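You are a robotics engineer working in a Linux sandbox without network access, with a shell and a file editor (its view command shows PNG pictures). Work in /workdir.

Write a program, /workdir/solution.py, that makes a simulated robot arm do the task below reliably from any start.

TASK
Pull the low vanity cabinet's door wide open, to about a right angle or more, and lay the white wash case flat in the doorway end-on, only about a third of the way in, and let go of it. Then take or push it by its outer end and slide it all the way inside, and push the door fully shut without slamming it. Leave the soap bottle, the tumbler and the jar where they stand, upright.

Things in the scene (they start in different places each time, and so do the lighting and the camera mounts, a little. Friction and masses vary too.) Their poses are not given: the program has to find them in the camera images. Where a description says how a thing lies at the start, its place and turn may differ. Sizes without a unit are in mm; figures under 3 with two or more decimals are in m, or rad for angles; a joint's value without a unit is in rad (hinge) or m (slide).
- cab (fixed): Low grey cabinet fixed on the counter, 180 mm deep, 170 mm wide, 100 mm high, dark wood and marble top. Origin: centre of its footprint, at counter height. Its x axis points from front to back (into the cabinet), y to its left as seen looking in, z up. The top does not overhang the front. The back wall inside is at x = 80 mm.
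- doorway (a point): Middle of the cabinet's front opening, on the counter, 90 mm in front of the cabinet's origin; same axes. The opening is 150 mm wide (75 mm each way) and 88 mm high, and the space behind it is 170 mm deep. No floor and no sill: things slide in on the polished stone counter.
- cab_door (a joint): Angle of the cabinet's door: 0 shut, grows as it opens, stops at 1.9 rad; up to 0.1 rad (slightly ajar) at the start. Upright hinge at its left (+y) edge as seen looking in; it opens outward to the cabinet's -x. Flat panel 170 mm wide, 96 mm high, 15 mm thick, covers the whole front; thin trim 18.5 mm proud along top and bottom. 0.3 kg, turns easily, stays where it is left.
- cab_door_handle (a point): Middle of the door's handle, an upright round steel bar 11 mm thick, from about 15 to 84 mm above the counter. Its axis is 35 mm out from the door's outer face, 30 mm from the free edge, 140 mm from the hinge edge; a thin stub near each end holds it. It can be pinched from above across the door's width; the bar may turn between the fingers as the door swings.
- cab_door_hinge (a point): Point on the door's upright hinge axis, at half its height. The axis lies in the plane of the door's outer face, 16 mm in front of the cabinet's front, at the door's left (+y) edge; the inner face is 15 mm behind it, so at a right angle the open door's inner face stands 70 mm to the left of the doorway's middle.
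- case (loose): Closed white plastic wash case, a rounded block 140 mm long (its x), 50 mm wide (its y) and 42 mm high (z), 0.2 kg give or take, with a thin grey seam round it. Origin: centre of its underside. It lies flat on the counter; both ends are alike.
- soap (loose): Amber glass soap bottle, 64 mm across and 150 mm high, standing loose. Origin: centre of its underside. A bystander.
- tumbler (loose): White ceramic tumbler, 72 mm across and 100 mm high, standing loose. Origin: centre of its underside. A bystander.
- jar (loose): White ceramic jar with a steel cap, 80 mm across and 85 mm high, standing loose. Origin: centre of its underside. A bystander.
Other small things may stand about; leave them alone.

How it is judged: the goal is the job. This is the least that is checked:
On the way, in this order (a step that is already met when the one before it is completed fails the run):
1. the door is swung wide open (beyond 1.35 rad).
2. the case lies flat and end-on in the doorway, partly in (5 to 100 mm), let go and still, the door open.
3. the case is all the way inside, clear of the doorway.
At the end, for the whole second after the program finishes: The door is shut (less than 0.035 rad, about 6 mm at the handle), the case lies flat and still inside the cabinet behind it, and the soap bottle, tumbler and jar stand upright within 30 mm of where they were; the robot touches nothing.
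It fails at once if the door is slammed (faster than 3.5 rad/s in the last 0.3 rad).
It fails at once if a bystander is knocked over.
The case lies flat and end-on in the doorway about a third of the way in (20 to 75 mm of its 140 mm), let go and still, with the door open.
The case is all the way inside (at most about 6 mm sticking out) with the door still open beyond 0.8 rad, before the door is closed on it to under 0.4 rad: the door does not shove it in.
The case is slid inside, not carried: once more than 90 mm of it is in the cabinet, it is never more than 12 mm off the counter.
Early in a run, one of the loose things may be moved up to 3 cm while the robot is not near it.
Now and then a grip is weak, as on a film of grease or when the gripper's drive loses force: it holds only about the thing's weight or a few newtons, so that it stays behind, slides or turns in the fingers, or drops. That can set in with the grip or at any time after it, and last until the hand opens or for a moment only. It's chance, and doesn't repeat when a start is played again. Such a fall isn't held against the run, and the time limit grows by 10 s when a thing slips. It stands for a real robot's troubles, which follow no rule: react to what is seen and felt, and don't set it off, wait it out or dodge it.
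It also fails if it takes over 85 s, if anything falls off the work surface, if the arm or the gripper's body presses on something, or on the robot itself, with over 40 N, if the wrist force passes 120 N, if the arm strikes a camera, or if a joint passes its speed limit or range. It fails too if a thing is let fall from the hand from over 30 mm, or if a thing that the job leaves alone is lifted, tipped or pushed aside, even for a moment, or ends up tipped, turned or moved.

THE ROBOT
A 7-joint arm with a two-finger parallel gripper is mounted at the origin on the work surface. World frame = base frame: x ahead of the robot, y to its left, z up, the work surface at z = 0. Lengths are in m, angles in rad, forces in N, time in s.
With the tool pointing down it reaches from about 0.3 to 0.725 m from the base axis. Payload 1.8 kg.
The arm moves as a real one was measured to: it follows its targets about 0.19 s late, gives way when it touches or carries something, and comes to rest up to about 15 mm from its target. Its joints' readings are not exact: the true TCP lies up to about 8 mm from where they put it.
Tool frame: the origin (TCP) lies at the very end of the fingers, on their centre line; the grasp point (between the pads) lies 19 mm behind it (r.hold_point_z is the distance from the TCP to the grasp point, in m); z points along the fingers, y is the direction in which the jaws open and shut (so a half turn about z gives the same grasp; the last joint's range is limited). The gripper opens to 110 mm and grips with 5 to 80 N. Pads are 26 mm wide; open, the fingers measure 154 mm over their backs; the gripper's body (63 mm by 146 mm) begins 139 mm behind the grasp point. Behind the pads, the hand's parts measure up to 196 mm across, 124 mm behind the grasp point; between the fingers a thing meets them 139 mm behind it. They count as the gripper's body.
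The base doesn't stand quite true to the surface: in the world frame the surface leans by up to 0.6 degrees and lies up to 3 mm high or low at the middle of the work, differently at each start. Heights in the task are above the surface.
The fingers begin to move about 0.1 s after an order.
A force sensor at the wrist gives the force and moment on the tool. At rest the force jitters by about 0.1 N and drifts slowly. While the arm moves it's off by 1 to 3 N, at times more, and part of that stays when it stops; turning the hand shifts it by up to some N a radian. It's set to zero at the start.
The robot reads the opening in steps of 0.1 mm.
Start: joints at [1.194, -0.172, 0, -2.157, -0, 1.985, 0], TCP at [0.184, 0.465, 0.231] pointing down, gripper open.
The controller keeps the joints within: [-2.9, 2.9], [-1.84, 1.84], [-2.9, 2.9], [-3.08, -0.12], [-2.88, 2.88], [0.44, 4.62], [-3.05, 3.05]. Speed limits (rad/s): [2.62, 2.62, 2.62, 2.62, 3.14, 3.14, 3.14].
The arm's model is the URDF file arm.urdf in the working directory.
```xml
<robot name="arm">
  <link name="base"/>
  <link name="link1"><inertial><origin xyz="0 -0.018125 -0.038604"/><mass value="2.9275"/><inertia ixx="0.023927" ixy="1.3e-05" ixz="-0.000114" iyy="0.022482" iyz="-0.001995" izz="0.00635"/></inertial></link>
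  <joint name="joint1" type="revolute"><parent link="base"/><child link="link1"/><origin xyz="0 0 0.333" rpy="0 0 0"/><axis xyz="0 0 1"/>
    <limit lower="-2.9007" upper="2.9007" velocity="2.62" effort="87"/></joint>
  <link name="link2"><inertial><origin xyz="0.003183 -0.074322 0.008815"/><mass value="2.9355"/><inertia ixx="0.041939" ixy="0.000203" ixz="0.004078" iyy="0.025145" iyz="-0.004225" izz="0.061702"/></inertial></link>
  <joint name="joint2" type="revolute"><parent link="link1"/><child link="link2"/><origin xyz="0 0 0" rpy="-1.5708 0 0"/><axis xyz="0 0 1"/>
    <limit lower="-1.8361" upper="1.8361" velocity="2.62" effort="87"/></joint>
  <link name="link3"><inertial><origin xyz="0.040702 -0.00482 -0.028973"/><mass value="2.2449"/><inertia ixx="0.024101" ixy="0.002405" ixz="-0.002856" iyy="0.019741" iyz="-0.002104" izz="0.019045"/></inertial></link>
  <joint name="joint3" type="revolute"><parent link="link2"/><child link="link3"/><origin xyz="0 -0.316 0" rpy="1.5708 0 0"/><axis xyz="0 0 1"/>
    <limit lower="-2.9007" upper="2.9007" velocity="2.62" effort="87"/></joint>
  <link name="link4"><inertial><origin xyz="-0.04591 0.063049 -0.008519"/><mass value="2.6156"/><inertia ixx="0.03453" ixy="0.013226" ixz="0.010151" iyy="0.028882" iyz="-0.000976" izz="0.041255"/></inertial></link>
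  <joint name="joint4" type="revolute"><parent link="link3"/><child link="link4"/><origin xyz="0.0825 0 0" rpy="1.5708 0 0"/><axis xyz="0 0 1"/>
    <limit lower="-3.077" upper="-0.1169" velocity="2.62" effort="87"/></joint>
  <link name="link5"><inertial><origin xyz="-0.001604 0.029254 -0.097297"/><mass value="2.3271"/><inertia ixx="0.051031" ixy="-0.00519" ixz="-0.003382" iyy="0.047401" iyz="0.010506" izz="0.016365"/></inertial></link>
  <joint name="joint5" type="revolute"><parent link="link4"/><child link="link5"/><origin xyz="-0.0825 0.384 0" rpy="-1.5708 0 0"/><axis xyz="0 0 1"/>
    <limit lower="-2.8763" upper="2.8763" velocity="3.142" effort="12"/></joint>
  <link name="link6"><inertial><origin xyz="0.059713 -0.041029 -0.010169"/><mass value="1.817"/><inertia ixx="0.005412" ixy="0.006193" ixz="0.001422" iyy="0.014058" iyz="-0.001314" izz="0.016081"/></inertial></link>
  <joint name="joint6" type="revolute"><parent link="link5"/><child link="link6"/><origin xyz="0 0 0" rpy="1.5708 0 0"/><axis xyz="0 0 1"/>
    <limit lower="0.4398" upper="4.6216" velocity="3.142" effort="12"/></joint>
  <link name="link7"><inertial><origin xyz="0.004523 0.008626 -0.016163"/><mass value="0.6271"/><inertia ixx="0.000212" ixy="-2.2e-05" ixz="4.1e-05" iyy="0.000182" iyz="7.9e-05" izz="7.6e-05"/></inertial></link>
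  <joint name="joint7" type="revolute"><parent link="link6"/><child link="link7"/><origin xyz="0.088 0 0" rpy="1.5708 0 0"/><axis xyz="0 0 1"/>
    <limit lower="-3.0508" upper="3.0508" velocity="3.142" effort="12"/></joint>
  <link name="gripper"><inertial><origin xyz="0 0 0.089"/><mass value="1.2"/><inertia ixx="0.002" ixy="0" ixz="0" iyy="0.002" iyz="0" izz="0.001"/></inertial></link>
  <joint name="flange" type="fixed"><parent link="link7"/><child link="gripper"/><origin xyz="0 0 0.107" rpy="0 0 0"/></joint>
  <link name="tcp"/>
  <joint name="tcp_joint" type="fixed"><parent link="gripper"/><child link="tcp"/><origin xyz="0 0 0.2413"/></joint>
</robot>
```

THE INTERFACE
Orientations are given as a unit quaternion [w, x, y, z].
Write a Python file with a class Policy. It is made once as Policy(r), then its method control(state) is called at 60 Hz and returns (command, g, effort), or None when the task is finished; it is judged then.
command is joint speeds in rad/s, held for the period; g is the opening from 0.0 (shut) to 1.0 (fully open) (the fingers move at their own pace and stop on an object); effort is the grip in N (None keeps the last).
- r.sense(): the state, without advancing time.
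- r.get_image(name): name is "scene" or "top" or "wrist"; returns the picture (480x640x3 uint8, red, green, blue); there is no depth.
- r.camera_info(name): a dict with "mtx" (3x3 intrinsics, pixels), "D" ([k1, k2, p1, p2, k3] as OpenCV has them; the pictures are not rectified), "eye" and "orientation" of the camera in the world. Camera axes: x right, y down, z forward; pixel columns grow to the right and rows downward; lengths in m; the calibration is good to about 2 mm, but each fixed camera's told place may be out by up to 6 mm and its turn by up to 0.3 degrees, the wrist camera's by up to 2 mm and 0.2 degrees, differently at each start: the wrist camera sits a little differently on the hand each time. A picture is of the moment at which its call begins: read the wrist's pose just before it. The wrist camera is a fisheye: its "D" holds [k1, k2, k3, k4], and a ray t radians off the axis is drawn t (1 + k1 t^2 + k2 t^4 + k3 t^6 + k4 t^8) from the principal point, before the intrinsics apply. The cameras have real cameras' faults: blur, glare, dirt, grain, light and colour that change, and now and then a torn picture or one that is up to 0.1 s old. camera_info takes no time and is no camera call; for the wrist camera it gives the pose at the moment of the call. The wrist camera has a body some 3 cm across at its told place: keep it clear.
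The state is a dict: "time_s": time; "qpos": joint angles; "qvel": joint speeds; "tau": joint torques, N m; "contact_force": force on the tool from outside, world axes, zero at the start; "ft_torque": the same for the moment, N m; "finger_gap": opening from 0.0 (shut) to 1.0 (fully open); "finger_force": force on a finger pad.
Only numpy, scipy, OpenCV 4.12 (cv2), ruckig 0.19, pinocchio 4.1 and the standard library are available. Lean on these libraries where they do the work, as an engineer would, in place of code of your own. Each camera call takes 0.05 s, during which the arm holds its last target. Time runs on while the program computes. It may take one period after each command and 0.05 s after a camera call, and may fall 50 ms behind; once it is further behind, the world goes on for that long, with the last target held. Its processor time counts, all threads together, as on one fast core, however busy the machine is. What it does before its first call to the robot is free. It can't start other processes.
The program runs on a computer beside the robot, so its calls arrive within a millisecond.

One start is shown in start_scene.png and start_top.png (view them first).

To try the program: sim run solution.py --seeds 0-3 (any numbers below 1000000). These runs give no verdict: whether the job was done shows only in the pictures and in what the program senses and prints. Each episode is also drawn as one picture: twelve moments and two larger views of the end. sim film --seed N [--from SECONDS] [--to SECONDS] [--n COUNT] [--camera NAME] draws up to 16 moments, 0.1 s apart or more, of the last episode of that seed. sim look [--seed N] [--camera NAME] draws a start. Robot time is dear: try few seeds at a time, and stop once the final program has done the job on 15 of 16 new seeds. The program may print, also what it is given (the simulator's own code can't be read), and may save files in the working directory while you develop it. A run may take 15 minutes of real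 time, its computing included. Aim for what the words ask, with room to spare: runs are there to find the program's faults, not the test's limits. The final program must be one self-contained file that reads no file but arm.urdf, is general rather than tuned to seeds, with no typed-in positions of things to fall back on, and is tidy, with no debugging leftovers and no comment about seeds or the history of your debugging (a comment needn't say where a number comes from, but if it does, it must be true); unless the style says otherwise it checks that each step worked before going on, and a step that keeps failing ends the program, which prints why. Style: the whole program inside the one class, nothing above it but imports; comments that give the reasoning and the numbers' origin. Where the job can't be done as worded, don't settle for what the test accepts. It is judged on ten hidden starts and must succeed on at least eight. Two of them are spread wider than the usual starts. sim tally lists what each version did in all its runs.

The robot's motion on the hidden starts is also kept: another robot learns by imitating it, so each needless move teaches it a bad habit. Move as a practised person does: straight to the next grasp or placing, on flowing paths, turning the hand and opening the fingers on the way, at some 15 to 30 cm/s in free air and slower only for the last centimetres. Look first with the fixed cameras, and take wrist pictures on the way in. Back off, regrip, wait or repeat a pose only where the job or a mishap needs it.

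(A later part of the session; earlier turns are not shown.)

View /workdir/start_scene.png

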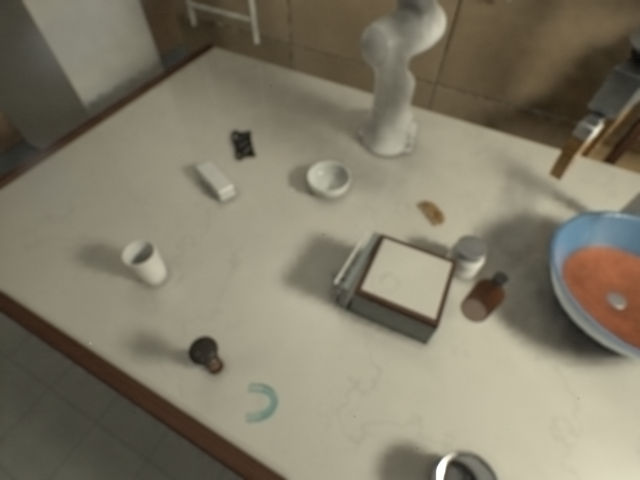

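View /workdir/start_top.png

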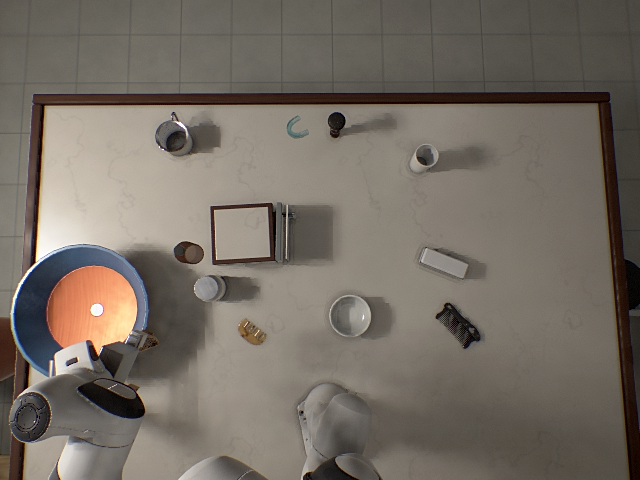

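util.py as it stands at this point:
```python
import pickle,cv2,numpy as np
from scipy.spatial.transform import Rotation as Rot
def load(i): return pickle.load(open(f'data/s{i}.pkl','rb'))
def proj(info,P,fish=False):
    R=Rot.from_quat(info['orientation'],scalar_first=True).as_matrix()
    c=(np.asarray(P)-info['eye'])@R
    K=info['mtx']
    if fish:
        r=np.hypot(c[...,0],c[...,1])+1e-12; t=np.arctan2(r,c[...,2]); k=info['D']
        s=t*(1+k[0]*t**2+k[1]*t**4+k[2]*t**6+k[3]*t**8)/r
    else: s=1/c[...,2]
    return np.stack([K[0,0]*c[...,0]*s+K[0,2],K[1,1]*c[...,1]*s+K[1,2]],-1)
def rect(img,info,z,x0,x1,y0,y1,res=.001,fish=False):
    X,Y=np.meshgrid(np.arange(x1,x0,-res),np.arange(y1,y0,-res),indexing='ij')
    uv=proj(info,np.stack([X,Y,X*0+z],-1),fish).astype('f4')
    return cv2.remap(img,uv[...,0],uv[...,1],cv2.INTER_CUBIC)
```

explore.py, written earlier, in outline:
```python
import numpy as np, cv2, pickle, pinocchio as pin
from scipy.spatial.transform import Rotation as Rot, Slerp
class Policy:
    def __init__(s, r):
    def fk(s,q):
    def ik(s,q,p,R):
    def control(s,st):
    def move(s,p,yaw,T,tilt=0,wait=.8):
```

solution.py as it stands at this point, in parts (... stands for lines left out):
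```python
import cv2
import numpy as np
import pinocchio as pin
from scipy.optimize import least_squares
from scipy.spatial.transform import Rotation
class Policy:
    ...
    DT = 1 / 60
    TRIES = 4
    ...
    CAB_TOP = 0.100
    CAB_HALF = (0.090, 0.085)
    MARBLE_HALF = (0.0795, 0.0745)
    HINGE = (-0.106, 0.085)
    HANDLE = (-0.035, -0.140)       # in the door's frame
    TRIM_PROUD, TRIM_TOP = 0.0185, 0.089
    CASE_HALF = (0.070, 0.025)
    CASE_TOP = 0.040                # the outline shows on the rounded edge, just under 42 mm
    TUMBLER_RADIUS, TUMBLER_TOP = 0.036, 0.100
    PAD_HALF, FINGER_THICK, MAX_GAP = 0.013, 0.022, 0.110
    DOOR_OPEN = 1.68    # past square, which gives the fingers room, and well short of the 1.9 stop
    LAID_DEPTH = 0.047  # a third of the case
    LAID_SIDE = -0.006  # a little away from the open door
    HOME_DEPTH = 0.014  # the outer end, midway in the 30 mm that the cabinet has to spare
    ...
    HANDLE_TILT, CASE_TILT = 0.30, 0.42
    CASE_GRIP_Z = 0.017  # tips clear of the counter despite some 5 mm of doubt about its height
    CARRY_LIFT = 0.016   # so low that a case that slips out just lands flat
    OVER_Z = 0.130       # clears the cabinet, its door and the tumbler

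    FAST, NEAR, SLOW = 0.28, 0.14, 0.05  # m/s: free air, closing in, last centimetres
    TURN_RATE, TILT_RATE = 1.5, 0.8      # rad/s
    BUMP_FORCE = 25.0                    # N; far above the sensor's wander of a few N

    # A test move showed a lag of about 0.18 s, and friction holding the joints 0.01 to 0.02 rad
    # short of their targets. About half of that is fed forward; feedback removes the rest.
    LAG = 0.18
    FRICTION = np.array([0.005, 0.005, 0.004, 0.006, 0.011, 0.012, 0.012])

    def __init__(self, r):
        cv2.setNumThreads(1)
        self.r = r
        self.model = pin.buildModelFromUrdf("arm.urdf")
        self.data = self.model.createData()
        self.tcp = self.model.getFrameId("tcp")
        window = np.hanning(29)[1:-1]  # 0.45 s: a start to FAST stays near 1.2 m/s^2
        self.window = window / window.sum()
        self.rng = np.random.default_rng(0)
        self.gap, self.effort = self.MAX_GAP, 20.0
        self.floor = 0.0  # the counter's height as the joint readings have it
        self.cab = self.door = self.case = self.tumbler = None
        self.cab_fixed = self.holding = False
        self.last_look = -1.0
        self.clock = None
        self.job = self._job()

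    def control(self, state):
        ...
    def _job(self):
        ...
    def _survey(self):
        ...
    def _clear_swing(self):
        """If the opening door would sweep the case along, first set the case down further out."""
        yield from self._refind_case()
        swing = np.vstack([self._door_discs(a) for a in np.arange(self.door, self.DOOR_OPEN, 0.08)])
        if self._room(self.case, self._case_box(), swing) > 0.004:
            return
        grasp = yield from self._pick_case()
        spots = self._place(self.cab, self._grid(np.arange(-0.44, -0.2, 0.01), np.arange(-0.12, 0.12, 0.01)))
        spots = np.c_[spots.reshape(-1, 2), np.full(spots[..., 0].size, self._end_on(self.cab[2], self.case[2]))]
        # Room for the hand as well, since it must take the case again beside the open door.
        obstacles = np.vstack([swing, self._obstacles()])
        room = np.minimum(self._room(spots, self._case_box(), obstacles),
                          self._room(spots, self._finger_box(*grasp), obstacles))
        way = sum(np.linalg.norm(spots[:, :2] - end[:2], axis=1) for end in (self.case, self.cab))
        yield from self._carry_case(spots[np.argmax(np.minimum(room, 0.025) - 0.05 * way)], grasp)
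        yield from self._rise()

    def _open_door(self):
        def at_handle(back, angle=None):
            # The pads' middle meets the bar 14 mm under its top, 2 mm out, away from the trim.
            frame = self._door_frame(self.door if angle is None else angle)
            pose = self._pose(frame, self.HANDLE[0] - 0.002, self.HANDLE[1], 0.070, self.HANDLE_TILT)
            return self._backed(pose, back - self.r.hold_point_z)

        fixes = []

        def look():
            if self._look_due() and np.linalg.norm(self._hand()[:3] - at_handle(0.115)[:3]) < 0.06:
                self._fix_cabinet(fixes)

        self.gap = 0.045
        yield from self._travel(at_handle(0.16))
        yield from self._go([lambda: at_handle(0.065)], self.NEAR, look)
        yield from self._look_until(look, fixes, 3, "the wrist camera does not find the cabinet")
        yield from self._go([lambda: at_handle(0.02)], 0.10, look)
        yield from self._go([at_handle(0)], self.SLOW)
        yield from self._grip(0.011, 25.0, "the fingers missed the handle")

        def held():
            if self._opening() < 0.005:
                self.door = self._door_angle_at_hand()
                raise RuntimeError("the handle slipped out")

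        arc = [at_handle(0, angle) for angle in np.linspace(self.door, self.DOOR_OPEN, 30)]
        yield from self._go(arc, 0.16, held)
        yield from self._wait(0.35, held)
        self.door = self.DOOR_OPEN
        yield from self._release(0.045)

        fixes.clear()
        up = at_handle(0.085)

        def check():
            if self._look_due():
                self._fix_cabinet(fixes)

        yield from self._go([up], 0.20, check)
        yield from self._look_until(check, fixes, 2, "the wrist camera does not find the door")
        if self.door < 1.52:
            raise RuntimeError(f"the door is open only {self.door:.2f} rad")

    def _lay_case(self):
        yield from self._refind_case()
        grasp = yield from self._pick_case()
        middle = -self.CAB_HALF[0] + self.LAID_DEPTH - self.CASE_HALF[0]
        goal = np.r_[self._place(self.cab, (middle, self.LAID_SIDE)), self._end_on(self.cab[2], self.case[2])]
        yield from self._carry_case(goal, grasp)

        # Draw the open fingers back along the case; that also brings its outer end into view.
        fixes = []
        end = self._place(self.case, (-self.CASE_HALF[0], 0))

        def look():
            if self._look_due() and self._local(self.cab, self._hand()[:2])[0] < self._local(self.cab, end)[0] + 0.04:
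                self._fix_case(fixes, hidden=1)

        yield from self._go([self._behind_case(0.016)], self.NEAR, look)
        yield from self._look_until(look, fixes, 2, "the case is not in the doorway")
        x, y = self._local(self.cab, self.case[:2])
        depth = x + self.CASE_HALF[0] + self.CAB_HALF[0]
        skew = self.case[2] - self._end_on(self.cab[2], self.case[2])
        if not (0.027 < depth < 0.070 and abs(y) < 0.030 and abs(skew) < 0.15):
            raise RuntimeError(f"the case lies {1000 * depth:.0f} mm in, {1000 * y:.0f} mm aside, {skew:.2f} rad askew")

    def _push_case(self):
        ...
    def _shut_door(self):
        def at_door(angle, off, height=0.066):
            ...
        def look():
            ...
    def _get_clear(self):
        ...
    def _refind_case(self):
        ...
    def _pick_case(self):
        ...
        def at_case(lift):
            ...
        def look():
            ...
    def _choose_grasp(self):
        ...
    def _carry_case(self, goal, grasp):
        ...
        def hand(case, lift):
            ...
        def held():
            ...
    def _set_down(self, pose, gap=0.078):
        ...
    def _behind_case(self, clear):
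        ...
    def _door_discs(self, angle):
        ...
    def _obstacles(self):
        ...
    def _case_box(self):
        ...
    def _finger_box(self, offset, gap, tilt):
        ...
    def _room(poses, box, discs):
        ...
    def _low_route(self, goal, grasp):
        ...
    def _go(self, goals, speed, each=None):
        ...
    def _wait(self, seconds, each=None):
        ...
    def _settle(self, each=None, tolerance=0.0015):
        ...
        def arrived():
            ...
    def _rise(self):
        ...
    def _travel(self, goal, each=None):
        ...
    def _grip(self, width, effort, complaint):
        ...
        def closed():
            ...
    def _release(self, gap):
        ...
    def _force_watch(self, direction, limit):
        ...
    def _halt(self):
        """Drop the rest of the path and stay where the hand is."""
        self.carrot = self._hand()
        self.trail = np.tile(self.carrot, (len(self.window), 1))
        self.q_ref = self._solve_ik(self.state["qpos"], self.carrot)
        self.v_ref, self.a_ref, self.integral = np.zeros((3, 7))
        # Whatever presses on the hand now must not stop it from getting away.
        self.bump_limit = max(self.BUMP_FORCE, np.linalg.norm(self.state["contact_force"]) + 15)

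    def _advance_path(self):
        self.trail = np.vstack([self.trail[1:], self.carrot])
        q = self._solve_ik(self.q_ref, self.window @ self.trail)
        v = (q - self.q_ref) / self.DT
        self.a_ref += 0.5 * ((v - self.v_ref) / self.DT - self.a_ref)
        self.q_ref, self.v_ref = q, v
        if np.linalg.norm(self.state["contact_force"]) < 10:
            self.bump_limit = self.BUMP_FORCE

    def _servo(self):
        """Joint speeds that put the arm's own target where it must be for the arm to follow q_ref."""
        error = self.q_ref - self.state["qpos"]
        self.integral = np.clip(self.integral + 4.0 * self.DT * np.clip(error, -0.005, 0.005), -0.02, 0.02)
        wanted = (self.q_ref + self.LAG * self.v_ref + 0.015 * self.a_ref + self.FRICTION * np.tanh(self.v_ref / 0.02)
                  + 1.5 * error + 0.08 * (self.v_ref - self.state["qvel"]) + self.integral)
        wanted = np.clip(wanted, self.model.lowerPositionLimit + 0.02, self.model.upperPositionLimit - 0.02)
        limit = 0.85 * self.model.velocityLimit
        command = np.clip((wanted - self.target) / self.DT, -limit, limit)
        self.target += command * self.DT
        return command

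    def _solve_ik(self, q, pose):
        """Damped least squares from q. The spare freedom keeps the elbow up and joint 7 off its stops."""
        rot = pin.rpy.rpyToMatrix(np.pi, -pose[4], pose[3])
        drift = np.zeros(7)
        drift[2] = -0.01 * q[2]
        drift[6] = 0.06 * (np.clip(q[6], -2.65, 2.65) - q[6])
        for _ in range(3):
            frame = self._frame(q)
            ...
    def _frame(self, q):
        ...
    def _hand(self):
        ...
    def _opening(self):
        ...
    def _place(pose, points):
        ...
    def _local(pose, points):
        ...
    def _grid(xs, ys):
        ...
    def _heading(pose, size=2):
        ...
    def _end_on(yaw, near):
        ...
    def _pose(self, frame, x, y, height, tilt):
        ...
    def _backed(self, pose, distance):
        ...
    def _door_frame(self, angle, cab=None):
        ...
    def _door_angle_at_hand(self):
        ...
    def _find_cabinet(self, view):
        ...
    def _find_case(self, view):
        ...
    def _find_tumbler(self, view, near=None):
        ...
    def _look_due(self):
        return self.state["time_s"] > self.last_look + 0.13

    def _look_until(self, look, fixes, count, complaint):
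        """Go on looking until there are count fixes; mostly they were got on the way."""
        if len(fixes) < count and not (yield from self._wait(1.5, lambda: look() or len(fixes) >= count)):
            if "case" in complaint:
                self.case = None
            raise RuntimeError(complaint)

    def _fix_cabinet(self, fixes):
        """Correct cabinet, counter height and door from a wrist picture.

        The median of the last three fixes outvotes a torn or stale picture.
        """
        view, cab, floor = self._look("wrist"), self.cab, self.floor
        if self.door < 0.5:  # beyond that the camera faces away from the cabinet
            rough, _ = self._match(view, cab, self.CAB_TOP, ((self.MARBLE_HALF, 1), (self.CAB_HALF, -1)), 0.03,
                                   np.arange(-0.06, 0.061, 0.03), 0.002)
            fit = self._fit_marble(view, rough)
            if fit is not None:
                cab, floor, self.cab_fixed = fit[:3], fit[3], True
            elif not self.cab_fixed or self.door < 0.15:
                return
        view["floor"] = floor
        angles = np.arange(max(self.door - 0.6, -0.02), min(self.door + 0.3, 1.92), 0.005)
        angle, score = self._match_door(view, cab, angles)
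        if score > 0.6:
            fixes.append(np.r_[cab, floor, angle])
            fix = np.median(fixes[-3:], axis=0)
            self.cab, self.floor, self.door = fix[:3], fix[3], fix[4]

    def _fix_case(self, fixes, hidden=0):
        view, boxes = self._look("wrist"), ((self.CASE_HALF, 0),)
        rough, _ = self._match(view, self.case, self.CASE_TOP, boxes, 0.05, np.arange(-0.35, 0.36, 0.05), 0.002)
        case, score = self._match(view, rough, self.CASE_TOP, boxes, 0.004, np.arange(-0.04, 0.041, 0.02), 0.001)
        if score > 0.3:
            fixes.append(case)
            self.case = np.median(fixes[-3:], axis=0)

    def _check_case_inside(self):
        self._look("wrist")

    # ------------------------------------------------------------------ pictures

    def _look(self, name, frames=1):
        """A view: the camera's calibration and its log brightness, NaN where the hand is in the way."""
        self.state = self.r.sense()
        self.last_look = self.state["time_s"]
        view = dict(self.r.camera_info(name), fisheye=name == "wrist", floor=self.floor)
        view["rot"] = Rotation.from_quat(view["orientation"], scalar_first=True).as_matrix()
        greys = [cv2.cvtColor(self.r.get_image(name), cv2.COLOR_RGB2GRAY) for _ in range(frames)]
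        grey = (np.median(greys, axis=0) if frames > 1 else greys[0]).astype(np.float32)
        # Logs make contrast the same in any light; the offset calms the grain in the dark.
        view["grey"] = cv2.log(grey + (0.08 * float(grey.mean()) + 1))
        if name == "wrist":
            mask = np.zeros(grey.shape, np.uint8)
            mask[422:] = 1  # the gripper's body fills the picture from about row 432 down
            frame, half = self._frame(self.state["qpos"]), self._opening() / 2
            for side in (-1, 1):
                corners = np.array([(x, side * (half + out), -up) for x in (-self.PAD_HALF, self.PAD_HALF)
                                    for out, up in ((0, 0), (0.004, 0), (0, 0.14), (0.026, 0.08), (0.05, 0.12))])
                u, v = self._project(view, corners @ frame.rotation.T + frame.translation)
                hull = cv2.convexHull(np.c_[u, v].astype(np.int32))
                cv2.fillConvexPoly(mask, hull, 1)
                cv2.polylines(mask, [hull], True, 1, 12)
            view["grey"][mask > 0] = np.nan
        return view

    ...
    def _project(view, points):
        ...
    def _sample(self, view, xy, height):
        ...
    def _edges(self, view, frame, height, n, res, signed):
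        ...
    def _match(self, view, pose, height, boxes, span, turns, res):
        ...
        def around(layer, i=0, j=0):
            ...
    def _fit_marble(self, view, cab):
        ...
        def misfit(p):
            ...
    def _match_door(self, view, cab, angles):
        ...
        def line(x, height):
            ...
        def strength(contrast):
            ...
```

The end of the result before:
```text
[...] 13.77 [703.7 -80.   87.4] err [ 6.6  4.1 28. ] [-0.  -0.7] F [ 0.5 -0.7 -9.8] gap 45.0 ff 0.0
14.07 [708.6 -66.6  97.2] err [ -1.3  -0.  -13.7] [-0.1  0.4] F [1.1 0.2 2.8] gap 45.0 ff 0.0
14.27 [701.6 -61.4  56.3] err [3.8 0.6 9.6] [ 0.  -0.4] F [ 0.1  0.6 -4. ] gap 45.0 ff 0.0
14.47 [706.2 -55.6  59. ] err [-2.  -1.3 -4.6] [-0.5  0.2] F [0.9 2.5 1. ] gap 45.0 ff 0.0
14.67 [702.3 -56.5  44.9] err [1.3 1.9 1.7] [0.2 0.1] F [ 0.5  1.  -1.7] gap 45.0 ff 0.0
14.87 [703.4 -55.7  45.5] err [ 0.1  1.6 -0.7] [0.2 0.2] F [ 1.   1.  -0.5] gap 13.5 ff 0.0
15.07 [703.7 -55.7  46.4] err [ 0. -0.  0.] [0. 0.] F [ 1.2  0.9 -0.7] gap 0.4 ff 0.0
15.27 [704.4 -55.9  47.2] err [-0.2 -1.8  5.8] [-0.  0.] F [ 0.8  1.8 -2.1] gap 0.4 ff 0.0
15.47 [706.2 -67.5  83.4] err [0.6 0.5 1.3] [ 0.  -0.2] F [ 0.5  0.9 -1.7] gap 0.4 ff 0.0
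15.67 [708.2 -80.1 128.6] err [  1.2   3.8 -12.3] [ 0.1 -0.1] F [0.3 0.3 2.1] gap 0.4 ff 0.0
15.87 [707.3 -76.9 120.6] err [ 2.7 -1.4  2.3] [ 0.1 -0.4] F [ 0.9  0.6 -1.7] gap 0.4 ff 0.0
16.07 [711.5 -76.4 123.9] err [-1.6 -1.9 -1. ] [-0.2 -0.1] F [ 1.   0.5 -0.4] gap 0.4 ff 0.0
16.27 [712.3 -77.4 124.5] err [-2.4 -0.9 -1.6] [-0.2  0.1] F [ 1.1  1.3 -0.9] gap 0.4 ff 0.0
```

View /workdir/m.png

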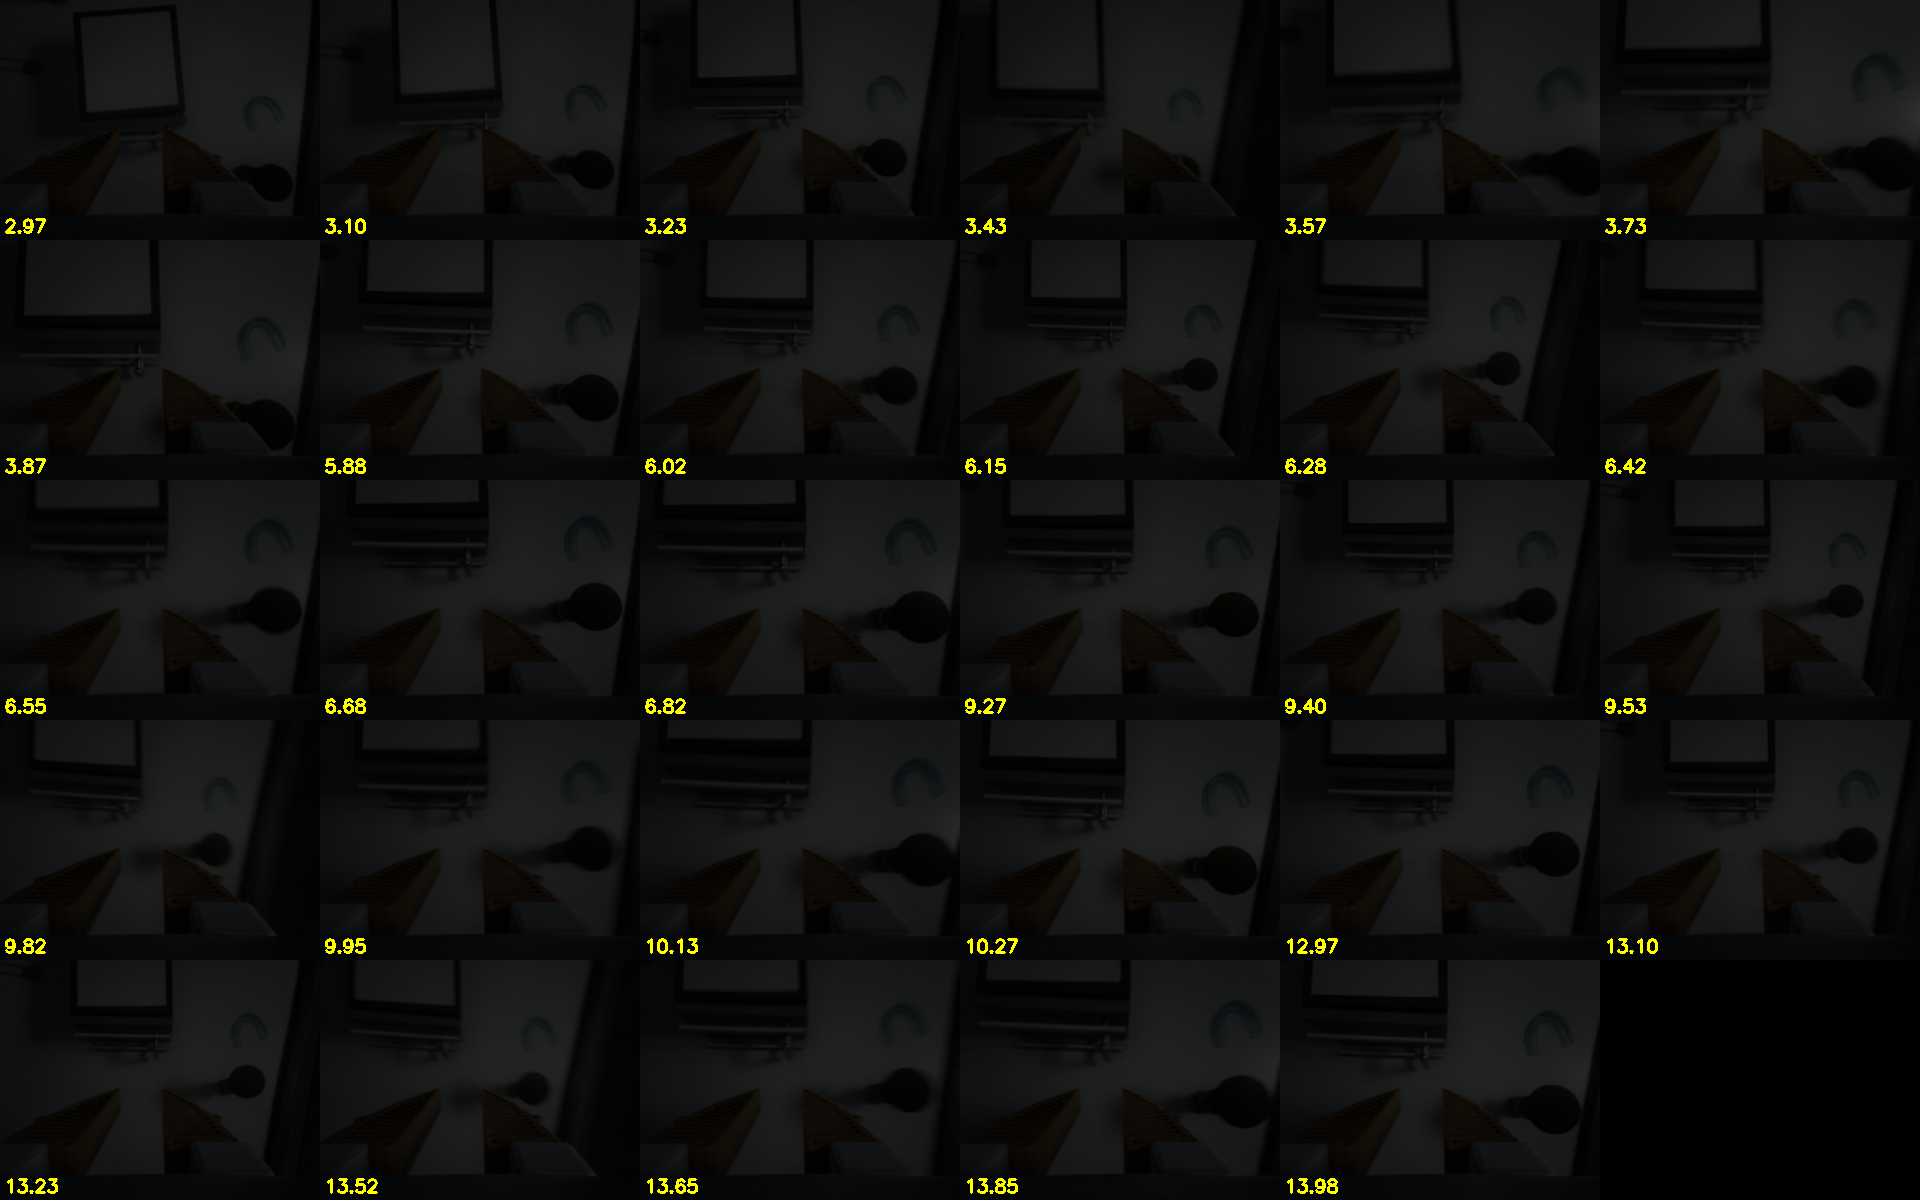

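```bash
cd /workdir; cat > ident2.py <<'E'
from util import *
import pinocchio as pin
from explore import Policy
from scipy.signal import lfilter
P=Policy(None)
log,sh=pickle.load(open('data/ex.pkl','rb'))
np.set_printoptions(precision=2,suppress=True,linewidth=190)
t=np.array([l[0] for l in log]);qt,q,qd,tau=[np.array([l[k] for l in log]) for k in (1,2,3,4)]
g=np.array([pin.computeGeneralizedGravity(P.m,P.d,x).copy() for x in q]); u=tau-g
for fr in ('gripper','tcp'):
  Js=np.array([pin.computeFrameJacobian(P.m,P.d,x,P.m.getFrameId(fr),pin.LOCAL_WORLD_ALIGNED) for x in q])
  A=np.einsum('nij,nik->njk',Js[:,:3],Js[:,:3]);B=np.einsum('nij,nik->njk',Js[:,3:],Js[:,3:])
  out=[]
  for dl in range(0,8):
   for tc in (1e-4,.02,.04,.06,.09):
    a=np.exp(-1/60/tc); z=lfilter([1-a],[1,-a],np.vstack([np.tile(qt[0],(dl,1)),qt])[:len(qt)]-qt[0],axis=0)+qt[0]
    e=z-q; mv=lambda M,v:np.einsum('njk,nk->nj',M,v)
    cols=[mv(A,e),mv(B,e),-mv(A,qd),-mv(B,qd)]+[e*np.eye(7)[j] for j in range(7)]+[-qd*np.eye(7)[j] for j in range(7)]+[q*0+np.eye(7)[j] for j in range(7)]
    X=np.stack([c.ravel() for c in cols],1); c=np.linalg.lstsq(X,u.ravel(),rcond=None)[0]
    out.append((np.std(X@c-u.ravel()),dl,tc,c[:18]))
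  for o in sorted(out,key=lambda o:o[0])[:4]: print(fr,*o)
E
python3 ident2.py
```

```text
gripper 0.152088267627887 0 0.09 [343.66   0.96  23.83   0.1   35.82  37.36  58.3   20.63  43.63  32.23   0.89   4.82   7.69   6.71   4.21   4.04   2.31  -0.06]
gripper 0.15256292915177846 1 0.06 [351.93   0.97  29.02   0.11  35.39  35.54  58.8   20.06  43.62  32.18   0.69   5.26   7.85   7.33   4.43   4.65   2.72  -0.08]
gripper 0.15290843753859515 2 0.04 [360.78   1.05  31.14   0.12  35.36  35.27  58.98  19.76  43.72  32.23   0.53   5.37   8.     7.42   4.49   4.82   2.85  -0.11]
gripper 0.15337883960365645 3 0.02 [363.86   1.09  32.52   0.14  35.33  34.94  58.96  19.62  43.74  32.21   0.43   5.46   8.06   7.52   4.54   4.96   2.94  -0.13]
tcp 0.3488309384992271 0 0.06 [155.41  -2.47  13.63  -0.33  65.49  49.53  40.68  26.64  36.56  26.96   3.99   9.59   8.24   4.3    6.17   4.88   2.64   0.36]
tcp 0.3497209790557479 0 0.04 [146.97  -2.56  15.41  -0.4   62.82  45.61  39.73  24.35  35.58  26.49   4.04  10.43   8.11   4.93   6.04   5.39   3.01   0.44]
tcp 0.35019424747963435 2 0.0001 [149.72  -2.49  15.68  -0.38  63.7   46.42  39.79  24.98  36.02  26.56   3.9   10.52   8.32   4.87   6.22   5.48   3.04   0.41]
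tcp 0.35034603624922817 1 0.02 [146.93  -2.53  15.82  -0.4   62.8   45.37  39.58  24.27  35.6   26.43   3.96  10.6    8.18   5.     6.09   5.51   3.08   0.44]
```

```bash
cd /workdir; cat > plant.py <<'E'
from util import *
import pinocchio as pin
m=pin.buildModelFromUrdf('arm.urdf'); d=m.createData(); fg=m.getFrameId('gripper'); ft=m.getFrameId('tcp')
X0=np.r_[400,33,1.,.15, 36,33,55,22,42,31,10, 5.5,8,7.5,4.5,5,3,2, 1.0,1.1,.9,1.0,.8,.8,.3, .3,.3,.3,.3,.1,.1,.1, .03, [0]*7]
class Plant:
    def __init__(s,q,x,dl=2): s.q=q.copy(); s.v=q*0; s.x=x; s.buf=[q.copy()]*dl; s.z=q.copy()
    def step(s,qt,F=None):
        x=s.x; s.buf.append(qt.copy()); u=s.buf.pop(0)
        J=pin.computeFrameJacobian(m,d,s.q,fg,pin.LOCAL_WORLD_ALIGNED); A=J[:3].T@J[:3];B=J[3:].T@J[3:]
        K=x[0]*A+x[2]*B+np.diag(x[4:11]); D=x[1]*A+x[3]*B+np.diag(x[11:18]); M=pin.crba(m,d,s.q); M=np.triu(M)+np.triu(M,1).T+np.diag(abs(x[25:32]))
        c=pin.nonLinearEffects(m,d,s.q,s.v)-pin.computeGeneralizedGravity(m,d,s.q); h=1/180
        for _ in range(3):
            s.z+=(u-s.z)*(1-np.exp(-h/abs(x[32])))
            w=s.v
            for _ in range(2): w=np.linalg.solve(M+h*(D+np.diag(x[18:25]/np.hypot(w,.003))),M@s.v+h*(K@(s.z-s.q)-c+x[33:40]))
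            s.v=w; s.q=s.q+h*w
if __name__=='__main__':
    from scipy.optimize import least_squares
    np.set_printoptions(precision=3,suppress=True,linewidth=190)
    log,sh=pickle.load(open('data/ex.pkl','rb'))
    t=np.array([l[0] for l in log]);qt,q=[np.array([l[k] for l in log]) for k in (1,2)]
    sc=np.r_[abs(X0[:33]),[.3]*7]; sc[2:4]=5,1
    def res(y):
        P=Plant(q[0],X0+y*sc); o=[]
        for i in range(1,len(t)):
            for _ in range(round((t[i]-t[i-1])*60)): P.step(qt[i])
            o.append(P.q-q[i])
        return np.r_[np.ravel(o[::3])*300,y*2]
    r=least_squares(res,X0*0,diff_step=None,max_nfev=10,x_scale=1); x=X0+r.x*sc
    print(x[:4],x[4:11],x[11:18],x[18:25],x[25:32],x[32],x[33:],sep='\n'); print(r.fun[:-40].reshape(-1,7).std(0)/.3); np.save('data/x.npy',x)
E
time OMP_NUM_THREADS=1 python3 plant.py
```

```text
[346.966  42.374   8.73    1.927]
[40.329 34.893 36.159 22.008 35.366 19.757 -3.145]
[ 6.744  8.667  6.638  5.462  5.178  1.493 -0.367]
[ 0.676  1.233  0.347  0.942  0.782  0.694 -0.014]
[0.265 0.294 0.439 0.403 0.148 0.123 0.005]
0.006099315840248826
[0.08  0.451 0.099 0.258 0.118 0.074 0.036]
[ 2.402  1.874  1.982  1.722  3.735  1.648 18.949]

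real	0m28.836s
user	0m28.703s
sys	0m0.040s
```

```bash
cd /workdir; python3 - <<'E'
s=open('plant.py').read()
s=s.replace("400,33,1.,.15, 36,33,55,22,42,31,10, 5.5,8,7.5,4.5,5,3,2,","400,37,15.,2, 40,30,50,25,35,25,10, 4,6,5,5,3,2,1,").replace("; sc[2:4]=5,1","*.5")
s=s.replace("    t=np.array([l[0] for l in log])","    print(np.array([l[3][6] for l in log if 13<l[0]<14.3])[::3]); log=[l for l in log if l[0]<12.8]\n    t=np.array([l[0] for l in log])")
open('plant.py','w').write(s)
E
OMP_NUM_THREADS=1 python3 plant.py
```

```text
[0.402 0.621 0.854 1.102 1.357 1.616 1.865 1.989 1.971 1.964 1.979 1.995 2.011 2.027 2.043 2.054 2.061 2.064 2.059 2.052 2.043 2.032 2.019 1.58  1.033 0.653]
[380.622  42.408  13.286   2.069]
[31.817 31.207 44.238 19.044 19.685 20.635 10.308]
[5.23  7.106 5.688 4.913 2.329 1.412 1.469]
[0.652 1.203 0.593 0.803 0.645 0.756 0.209]
[0.265 0.317 0.314 0.222 0.089 0.074 0.083]
0.02257875194776714
[0.031 0.466 0.12  0.195 0.132 0.064 0.131]
[1.248 1.324 1.056 1.314 1.28  1.387 1.09 ]
```

```bash
cd /workdir; python3 - <<'E'
s=open('solution.py').read()
a=s.index("    # A test move showed"); b=s.index("    def __init__")
s=s[:a]+'''    # The arm's own controller, fitted to a logged test move (to 1.3 mrad): springs and dampers
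    # at the flange and in the joints, dry friction, rotor inertia, and about four periods' delay.
    FLANGE_STIFFNESS, FLANGE_DAMPING = np.repeat([380.0, 13.0], 3), np.repeat([42.0, 2.0], 3)
    JOINT_STIFFNESS = np.array([32.0, 31, 44, 19, 20, 21, 10])
    JOINT_DAMPING = np.array([5.2, 7.1, 5.7, 4.9, 2.3, 1.4, 1.5])
    FRICTION = np.array([0.65, 1.2, 0.6, 0.8, 0.65, 0.75, 0.2])
    ROTOR_INERTIA = np.array([0.27, 0.32, 0.31, 0.22, 0.09, 0.07, 0.08])
    DELAY = 4
    KP,KI,KD,FV,IC=.5,3.,.0,.01,.01

'''+s[b:]
a=s.index("    def _servo"); b=s.index("        wanted = np.clip(wanted")
s=s[:a]+'''    def _servo(self):
        """Joint speeds that put the arm's own target where it must be for the arm to follow q_ref.

        The target leads by the stretch that the arm's springs need for inertia, damping and
        friction. The delay allows only gentle feedback on top of that.
        """
        q, v = self.q_ref, self.v_ref
        jac = pin.computeFrameJacobian(self.model, self.data, q, self.flange, pin.LOCAL_WORLD_ALIGNED)
        stiffness = jac.T * self.FLANGE_STIFFNESS @ jac + np.diag(self.JOINT_STIFFNESS)
        torque = (pin.rnea(self.model, self.data, q, v, self.a_ref) + self.ROTOR_INERTIA * self.a_ref
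                  + jac.T * self.FLANGE_DAMPING @ jac @ v + self.JOINT_DAMPING * v + self.FRICTION * np.tanh(v / self.FV))
        error = self.past[0] - self.state["qpos"]
        self.integral = np.clip(self.integral + self.KI * self.DT * np.clip(error, -self.IC, self.IC), -0.025, 0.025)
        wanted = q + np.linalg.solve(stiffness, torque) + self.KP * error + self.integral + self.KD*((self.past[1]-self.past[0])*60-self.state['qvel'])
'''+s[b:]
s=s.replace('''        self.data = self.model.createData()
        self.tcp = self.model.getFrameId("tcp")''','''        self.model.gravity.setZero()  # the arm carries its own weight
        self.data = self.model.createData()
        self.tcp, self.flange = self.model.getFrameId("tcp"), self.model.getFrameId("gripper")''')
s=s.replace('''        self.v_ref, self.a_ref, self.integral = np.zeros((3, 7))
''','''        self.past = [self.q_ref] * (self.DELAY + 1)
        self.v_ref, self.a_ref, self.integral = np.zeros((3, 7))
''').replace('''        self.q_ref, self.v_ref = q, v
''','''        self.q_ref, self.v_ref, self.past = q, v, self.past[1:] + [q]
''').replace("self.a_ref += 0.5 * ((v - self.v_ref) / self.DT - self.a_ref)","self.a_ref = (v - self.v_ref) / self.DT")
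open('solution.py','w').write(s)
E
cat > tune.py <<'E'
from plant import *
from solution import Policy
x=np.load('data/x.npy'); np.set_printoptions(precision=1,suppress=True,linewidth=190)
class R:
    hold_point_z=.019
    def __init__(s,x,dl): s.qt=np.array([1.194,-.172,0,-2.157,0,1.985,0]); s.p=Plant(s.qt,x,dl); s.t=0; s.z=s.qt.copy()
    def sense(s): return dict(time_s=s.t,qpos=s.p.q.copy(),qvel=s.p.v.copy(),contact_force=np.zeros(3),finger_gap=1.)
    def step(s,v): s.qt=s.qt+v/60; s.z+=np.clip(s.qt-s.z,-2.07/60,2.07/60); s.p.step(s.z); s.t+=1/60
class T(Policy):
    PER=.2; PRE=0
    def _job(s):
        s.marks=[]
        def look():
            if s.state['time_s']>s.last_look+s.PER:
                s.last_look=s.r.t
                for _ in range(3): s.r.step(np.zeros(7))
        def mark(): s.marks.append(np.linalg.norm(s._hand()[:3]-s.carrot[:3])*1000)
        g=np.array([.7,0,.055,1.8,.3])
        yield from s._go([s._backed(g,.105)],.28); s.ph=1
        yield from s._go([s._backed(g,.05)],.08,look); s.ph=2
        yield from s._go([s._backed(g,.02)],.1)
        yield from s._go([g],.05); yield from s._wait(.55); mark(); yield from s._wait(.4); mark()
        s.ph=3; h=np.array([.56,0.]); 
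        yield from s._go([np.r_[h+.14*np.array([np.cos(a),-np.sin(a)]),.055,1.8-a,.3] for a in np.linspace(0,1.68,30)],.16); yield from s._wait(.55); mark()
        s.ph=0; yield from s._go([s._backed(s.carrot,.08),np.array([.45,-.3,.13,1.4,.42])],.25); s.ph=1
        yield from s._go([np.array([.45,-.3,.06,1.4,.42])],.1,look); s.ph=2
        yield from s._go([np.array([.45,-.3,.017,1.4,.42])],.07); yield from s._wait(.55); mark(); yield from s._wait(.4); mark()
def run(seed,**k):
    rg=np.random.default_rng(seed); y=x.copy()
    if seed: y[18:25]*=rg.uniform(.65,1.4,7); y[4:18]*=rg.uniform(.88,1.12,14); y[33:]+=rg.normal(0,1,7)*[.2,.3,.2,.2,.1,.1,.05]
    r=R(y,2+(seed%3==2)-(seed%3==1)); P=T(r); P.__dict__.update(k); P.ph=0; E=[[],[],[],[]]
    while (o:=P.control(r.sense())) is not None:
        E[P.ph].append(np.linalg.norm(P._frame(P.past[0]).translation-P._frame(r.p.q).translation)*1000); r.step(o[0])
    return np.r_[[max(e) for e in E],P.marks]
if __name__=='__main__':
  for k in [dict(KP=kp,KI=ki,KD=kd) for kp,ki,kd in((0,2,0),(.3,2,0),(.3,4,0),(.5,3,0),(.5,3,.05),(.8,4,.05),(.8,4,.1),(1.2,5,.1),(1.2,5,.15),(.8,6,.1))]+[dict(KP=.8,KI=4,KD=.1,FV=f) for f in(.003,.03)]:
    o=np.array([run(s,**k) for s in range(6)]); print(k,o.mean(0),o.max(0))
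E
OMP_NUM_THREADS=1 python3 tune.py
```

```text
{'KP': 0, 'KI': 2, 'KD': 0} [6.5 7.6 5.  3.1 1.  0.8 2.6 1.5 1.2] [10.7 11.6 10.   3.8  2.6  1.7  3.9  2.8  2.6]
{'KP': 0.3, 'KI': 2, 'KD': 0} [5.6 6.4 3.8 2.6 0.7 0.5 2.3 1.3 0.9] [8.9 9.2 8.2 3.7 1.4 0.8 3.6 2.5 2. ]
{'KP': 0.3, 'KI': 4, 'KD': 0} [5.5 6.4 3.9 3.6 0.6 0.7 2.2 1.6 0.6] [8.2 8.5 8.5 6.1 1.3 1.6 3.4 2.7 0.9]
{'KP': 0.5, 'KI': 3, 'KD': 0} [5.  6.  3.2 2.6 0.3 0.4 2.2 1.3 0.7] [7.6 7.8 7.4 3.4 0.5 1.2 3.2 2.4 1.4]
{'KP': 0.5, 'KI': 3, 'KD': 0.05} [4.5 5.9 2.9 2.3 0.4 0.4 2.  1.2 0.8] [7.  7.  6.9 3.  0.6 1.1 2.8 2.2 1.6]
{'KP': 0.8, 'KI': 4, 'KD': 0.05} [4.  6.3 2.5 2.2 0.4 0.4 1.8 1.  0.6] [6.  7.8 6.  3.3 0.8 1.1 2.5 2.  1.1]
{'KP': 0.8, 'KI': 4, 'KD': 0.1} [3.6 6.5 2.4 2.  0.4 0.5 1.6 0.9 0.6] [5.1 8.3 5.6 2.8 0.8 1.  2.3 1.8 1.1]
{'KP': 1.2, 'KI': 5, 'KD': 0.1} [3.3 7.5 2.3 2.  0.3 0.4 1.4 0.8 0.5] [ 4.4 10.1  5.3  3.2  0.8  0.9  2.   1.6  1. ]
{'KP': 1.2, 'KI': 5, 'KD': 0.15} [3.  7.5 2.3 1.8 0.3 0.4 1.3 0.7 0.5] [ 4.  10.6  5.1  2.8  0.6  0.9  2.   1.4  0.9]
{'KP': 0.8, 'KI': 6, 'KD': 0.1} [3.6 6.8 2.3 2.2 0.5 0.4 1.5 0.9 0.5] [4.8 8.8 5.3 4.1 1.5 1.  2.1 1.7 1. ]
{'KP': 0.8, 'KI': 4, 'KD': 0.1, 'FV': 0.003} [3.5 6.5 2.4 2.  0.5 0.4 1.6 0.9 0.6] [5.  8.2 5.5 2.9 0.8 0.8 2.3 1.8 0.9]
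{'KP': 0.8, 'KI': 4, 'KD': 0.1, 'FV': 0.03} [3.7 6.6 2.5 2.5 1.1 1.1 1.7 1.1 0.9] [5.1 8.3 6.2 2.9 1.3 1.3 2.4 1.7 1.5]
```

```bash
cd /workdir; python3 - <<'E'
s=open('solution.py').read()
def rep(a,b,n=1):
    global s
    assert s.count(a)>=1,a
    s=s.replace(a,b)
rep("    KP,KI,KD,FV,IC=.5,3.,.0,.01,.01\n","")
rep("v / self.FV","v / 0.01")
rep("self.KI * self.DT * np.clip(error, -self.IC, self.IC)","4.0 * self.DT * np.clip(error, -0.01, 0.01)")
rep("""        wanted = q + np.linalg.solve(stiffness, torque) + self.KP * error + self.integral + self.KD*((self.past[1]-self.past[0])*60-self.state['qvel'])
""","""        speed_error = (self.past[1] - self.past[0]) / self.DT - self.state["qvel"]
        wanted = q + np.linalg.solve(stiffness, torque) + 0.7 * error + 0.1 * speed_error + self.integral
""")
rep("self.last_look + 0.13","self.last_look + 0.19")
# cabinet fix
a=s.index("    def _fix_cabinet"); b=s.index("    def _fix_case")
s=s[:a]+'''    def _fix_cabinet(self, fixes):
        """Correct cabinet, counter height and door from a wrist picture.

        The median of the last three fixes outvotes a torn or stale picture.
        """
        view, cab = self._look("wrist"), self.cab
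        if self.door < 0.3:  # further open, the camera faces away from the cabinet
            rough, _ = self._match(view, cab, self.CAB_TOP, ((self.MARBLE_HALF, 1),), 0.034,
                                   np.arange(-0.06, 0.061, 0.03), 0.002)
            fit = self._fit_marble(view, self._snap_to_front(view, rough))
            if fit is not None:
                cab, view["floor"] = fit[:3], fit[3]
            elif self.door < 0.15:
                return
        angles = np.arange(max(self.door - 0.6, -0.02), min(self.door + 0.3, 1.92), 0.005)
        angle, score = self._match_door(view, cab, angles)
        if score > 0.8:
            fixes.append(np.r_[cab, view["floor"], angle])
            fix = np.median(fixes[-3:], axis=0)
            # What the top camera got wrong about the cabinet, it got wrong about the rest too.
            shift = fix[:2] - self.cab[:2]
            self.top_shift += shift
            for thing in (self.case, self.tumbler):
                if thing is not None and not self.case_seen:
                    thing[:2] += shift
            self.cab, self.floor, self.door = fix[:3], fix[3], fix[4]

    def _snap_to_front(self, view, cab):
        """Shift cab along its depth to the first dark step in front of the marble.

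        Without this the door's white trim, 47 mm further out, can pass for the marble's edge.
        """
        xs = np.arange(0.0, -0.13, -0.001)
        strip = self._sample(view, self._place(cab, self._grid(xs, np.linspace(-0.06, 0.06, 20))), self.CAB_TOP)
        fall = np.nan_to_num(strip[:-6] - strip[6:]).mean(1)
        first = np.argmax(fall > 0.5 * fall.max())
        edge = xs[first + np.argmax(fall[first:first + 7]) + 3]
        return np.r_[self._place(cab, (edge + self.MARBLE_HALF[0], 0)), cab[2]]

'''+s[b:]
rep("self.cab_fixed = self.holding = False","self.top_shift = np.zeros(2)  # from the top camera's places to the arm's\n        self.case_seen = self.holding = False")
rep('''        view["rot"] =''','''        if name == "top":
            view["eye"] = view["eye"] + np.r_[self.top_shift, self.floor]
        view["rot"] =''')
rep("            fixes.append(case)\n","            fixes.append(case)\n            self.case_seen = True\n")
# approach
a=s.index("        def at_handle(back"); b=s.index("        yield from self._grip(0.011")
s=s[:a]+'''        yield from self._sight_handle()
        yield from self._go([self._at_handle(0.02)], 0.10)
        yield from self._go([self._at_handle(0)], self.SLOW)
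'''+s[b:]
rep("[at_handle(0, angle)","[self._at_handle(0, angle)")
rep("        fixes.clear()\n        up = at_handle(0.085)\n","        fixes = []\n        up = self._at_handle(0.085)\n")
rep("    def _open_door(self):",'''    def _at_handle(self, back, angle=None):
        """The grasp on the handle, drawn back along the fingers by back."""
        # The pads' middle meets the bar 14 mm under its top and 2 mm out, away from the trim.
        frame = self._door_frame(self.door if angle is None else angle)
        pose = self._pose(frame, self.HANDLE[0] - 0.002, self.HANDLE[1], 0.070, self.HANDLE_TILT)
        return self._backed(pose, back - self.r.hold_point_z)

    def _sight_handle(self):
        """Come in to just above the handle, correcting the cabinet's place on the way."""
        fixes = []

        def look():
            if self._look_due() and np.linalg.norm(self._hand()[:3] - self._at_handle(0.10)[:3]) < 0.045:
                self._fix_cabinet(fixes)

        self.gap = 0.045
        yield from self._travel(self._at_handle(0.125))
        yield from self._go([lambda: self._at_handle(0.075)], 0.08, look)
        yield from self._look_until(look, fixes, 3, "the wrist camera does not find the cabinet")

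    def _open_door(self):''')
rep("""            return
        grasp = yield from self._pick_case()
        spots""","""            return
        yield from self._sight_handle()
        swing = np.vstack([self._door_discs(a) for a in np.arange(self.door, self.DOOR_OPEN, 0.08)])
        grasp = yield from self._pick_case()
        spots""")
open('solution.py','w').write(s)
E
cat > replay.py <<'E'
from util import *
from solution import Policy
import time,sys
np.set_printoptions(precision=4,suppress=True,linewidth=200)
class R:
    hold_point_z=.0189
    def __init__(s,v): s.v=v
    def sense(s): return s.v['st']
    def camera_info(s,n): return s.v['info']
    def get_image(s,n): return s.v['img']
def mk(v):
    P=Policy(R(v)); P.cab,P.door,P.floor,P.case=v['cab'],v['door'],v['floor'],v['case']; return P
if __name__=='__main__':
  L,V,EV=pickle.load(open('data/run1.pkl','rb')); V=[v for v in V if v['name']=='wrist']
  for v in V:
    P=mk(v); P.cab,P.door,P.floor=V[0]['cab'],.03,0; f=[]; t=time.time(); P._fix_cabinet(f); t=time.time()-t
    print(f,'%.3f'%t,P._match_door(P._look('wrist'),P.cab,np.array([P.door]))[1])
E
OMP_NUM_THREADS=1 python3 replay.py
```

```text
[array([ 0.6057,  0.1119,  1.8515, -0.009 ,  0.05  ])] 0.016 1.2281055
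[array([ 0.6052,  0.1123,  1.8493, -0.008 ,  0.035 ])] 0.010 2.0565546
[array([ 0.6048,  0.1129,  1.8497, -0.0072,  0.045 ])] 0.010 2.4684823
[array([ 0.6024,  0.109 ,  1.8565, -0.0074,  0.05  ])] 0.010 1.9992373
[array([ 0.6035,  0.1111,  1.8445, -0.0081,  0.015 ])] 0.010 1.9155378
[array([ 0.6037,  0.114 ,  1.8544, -0.0034,  0.045 ])] 0.010 2.5403688
[array([ 0.6023,  0.1118,  1.8561, -0.0067,  0.05  ])] 0.009 2.5609474
[array([ 0.6024,  0.1126,  1.8546, -0.0054,  0.05  ])] 0.010 2.8034651
[array([ 0.603 ,  0.1117,  1.8518, -0.0046,  0.045 ])] 0.009 2.7524195
[array([ 0.6033,  0.1129,  1.851 , -0.009 ,  0.045 ])] 0.010 2.8279016
[array([ 0.6055,  0.1115,  1.8509, -0.0085,  0.04  ])] 0.009 2.8419323
[array([ 0.6012,  0.1115,  1.853 , -0.0062,  0.045 ])] 0.009 2.842844
[] 0.004 1.039553
[] 0.004 0.901319
[] 0.004 1.0038267
[array([ 0.6015,  0.1126,  1.8548, -0.0048,  0.05  ])] 0.009 2.9870346
[array([ 0.6022,  0.1123,  1.852 , -0.0055,  0.045 ])] 0.009 2.936796
[array([ 0.6027,  0.1135,  1.8511, -0.0093,  0.045 ])] 0.009 2.9299898
[array([ 0.6012,  0.1098,  1.8497, -0.0065,  0.045 ])] 0.009 2.770142
[] 0.004 1.0006466
[] 0.005 0.9156879
[] 0.005 1.0648011
[] 0.004 1.0502787
[array([ 0.6022,  0.1123,  1.852 , -0.0053,  0.045 ])] 0.009 2.9506545
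[array([ 0.6028,  0.1136,  1.8517, -0.0093,  0.045 ])] 0.009 2.9282968
[array([ 0.6012,  0.1097,  1.8496, -0.0063,  0.04  ])] 0.009 2.7620494
[] 0.005 1.0414099
[] 0.005 0.9750541
[] 0.005 1.064871
```

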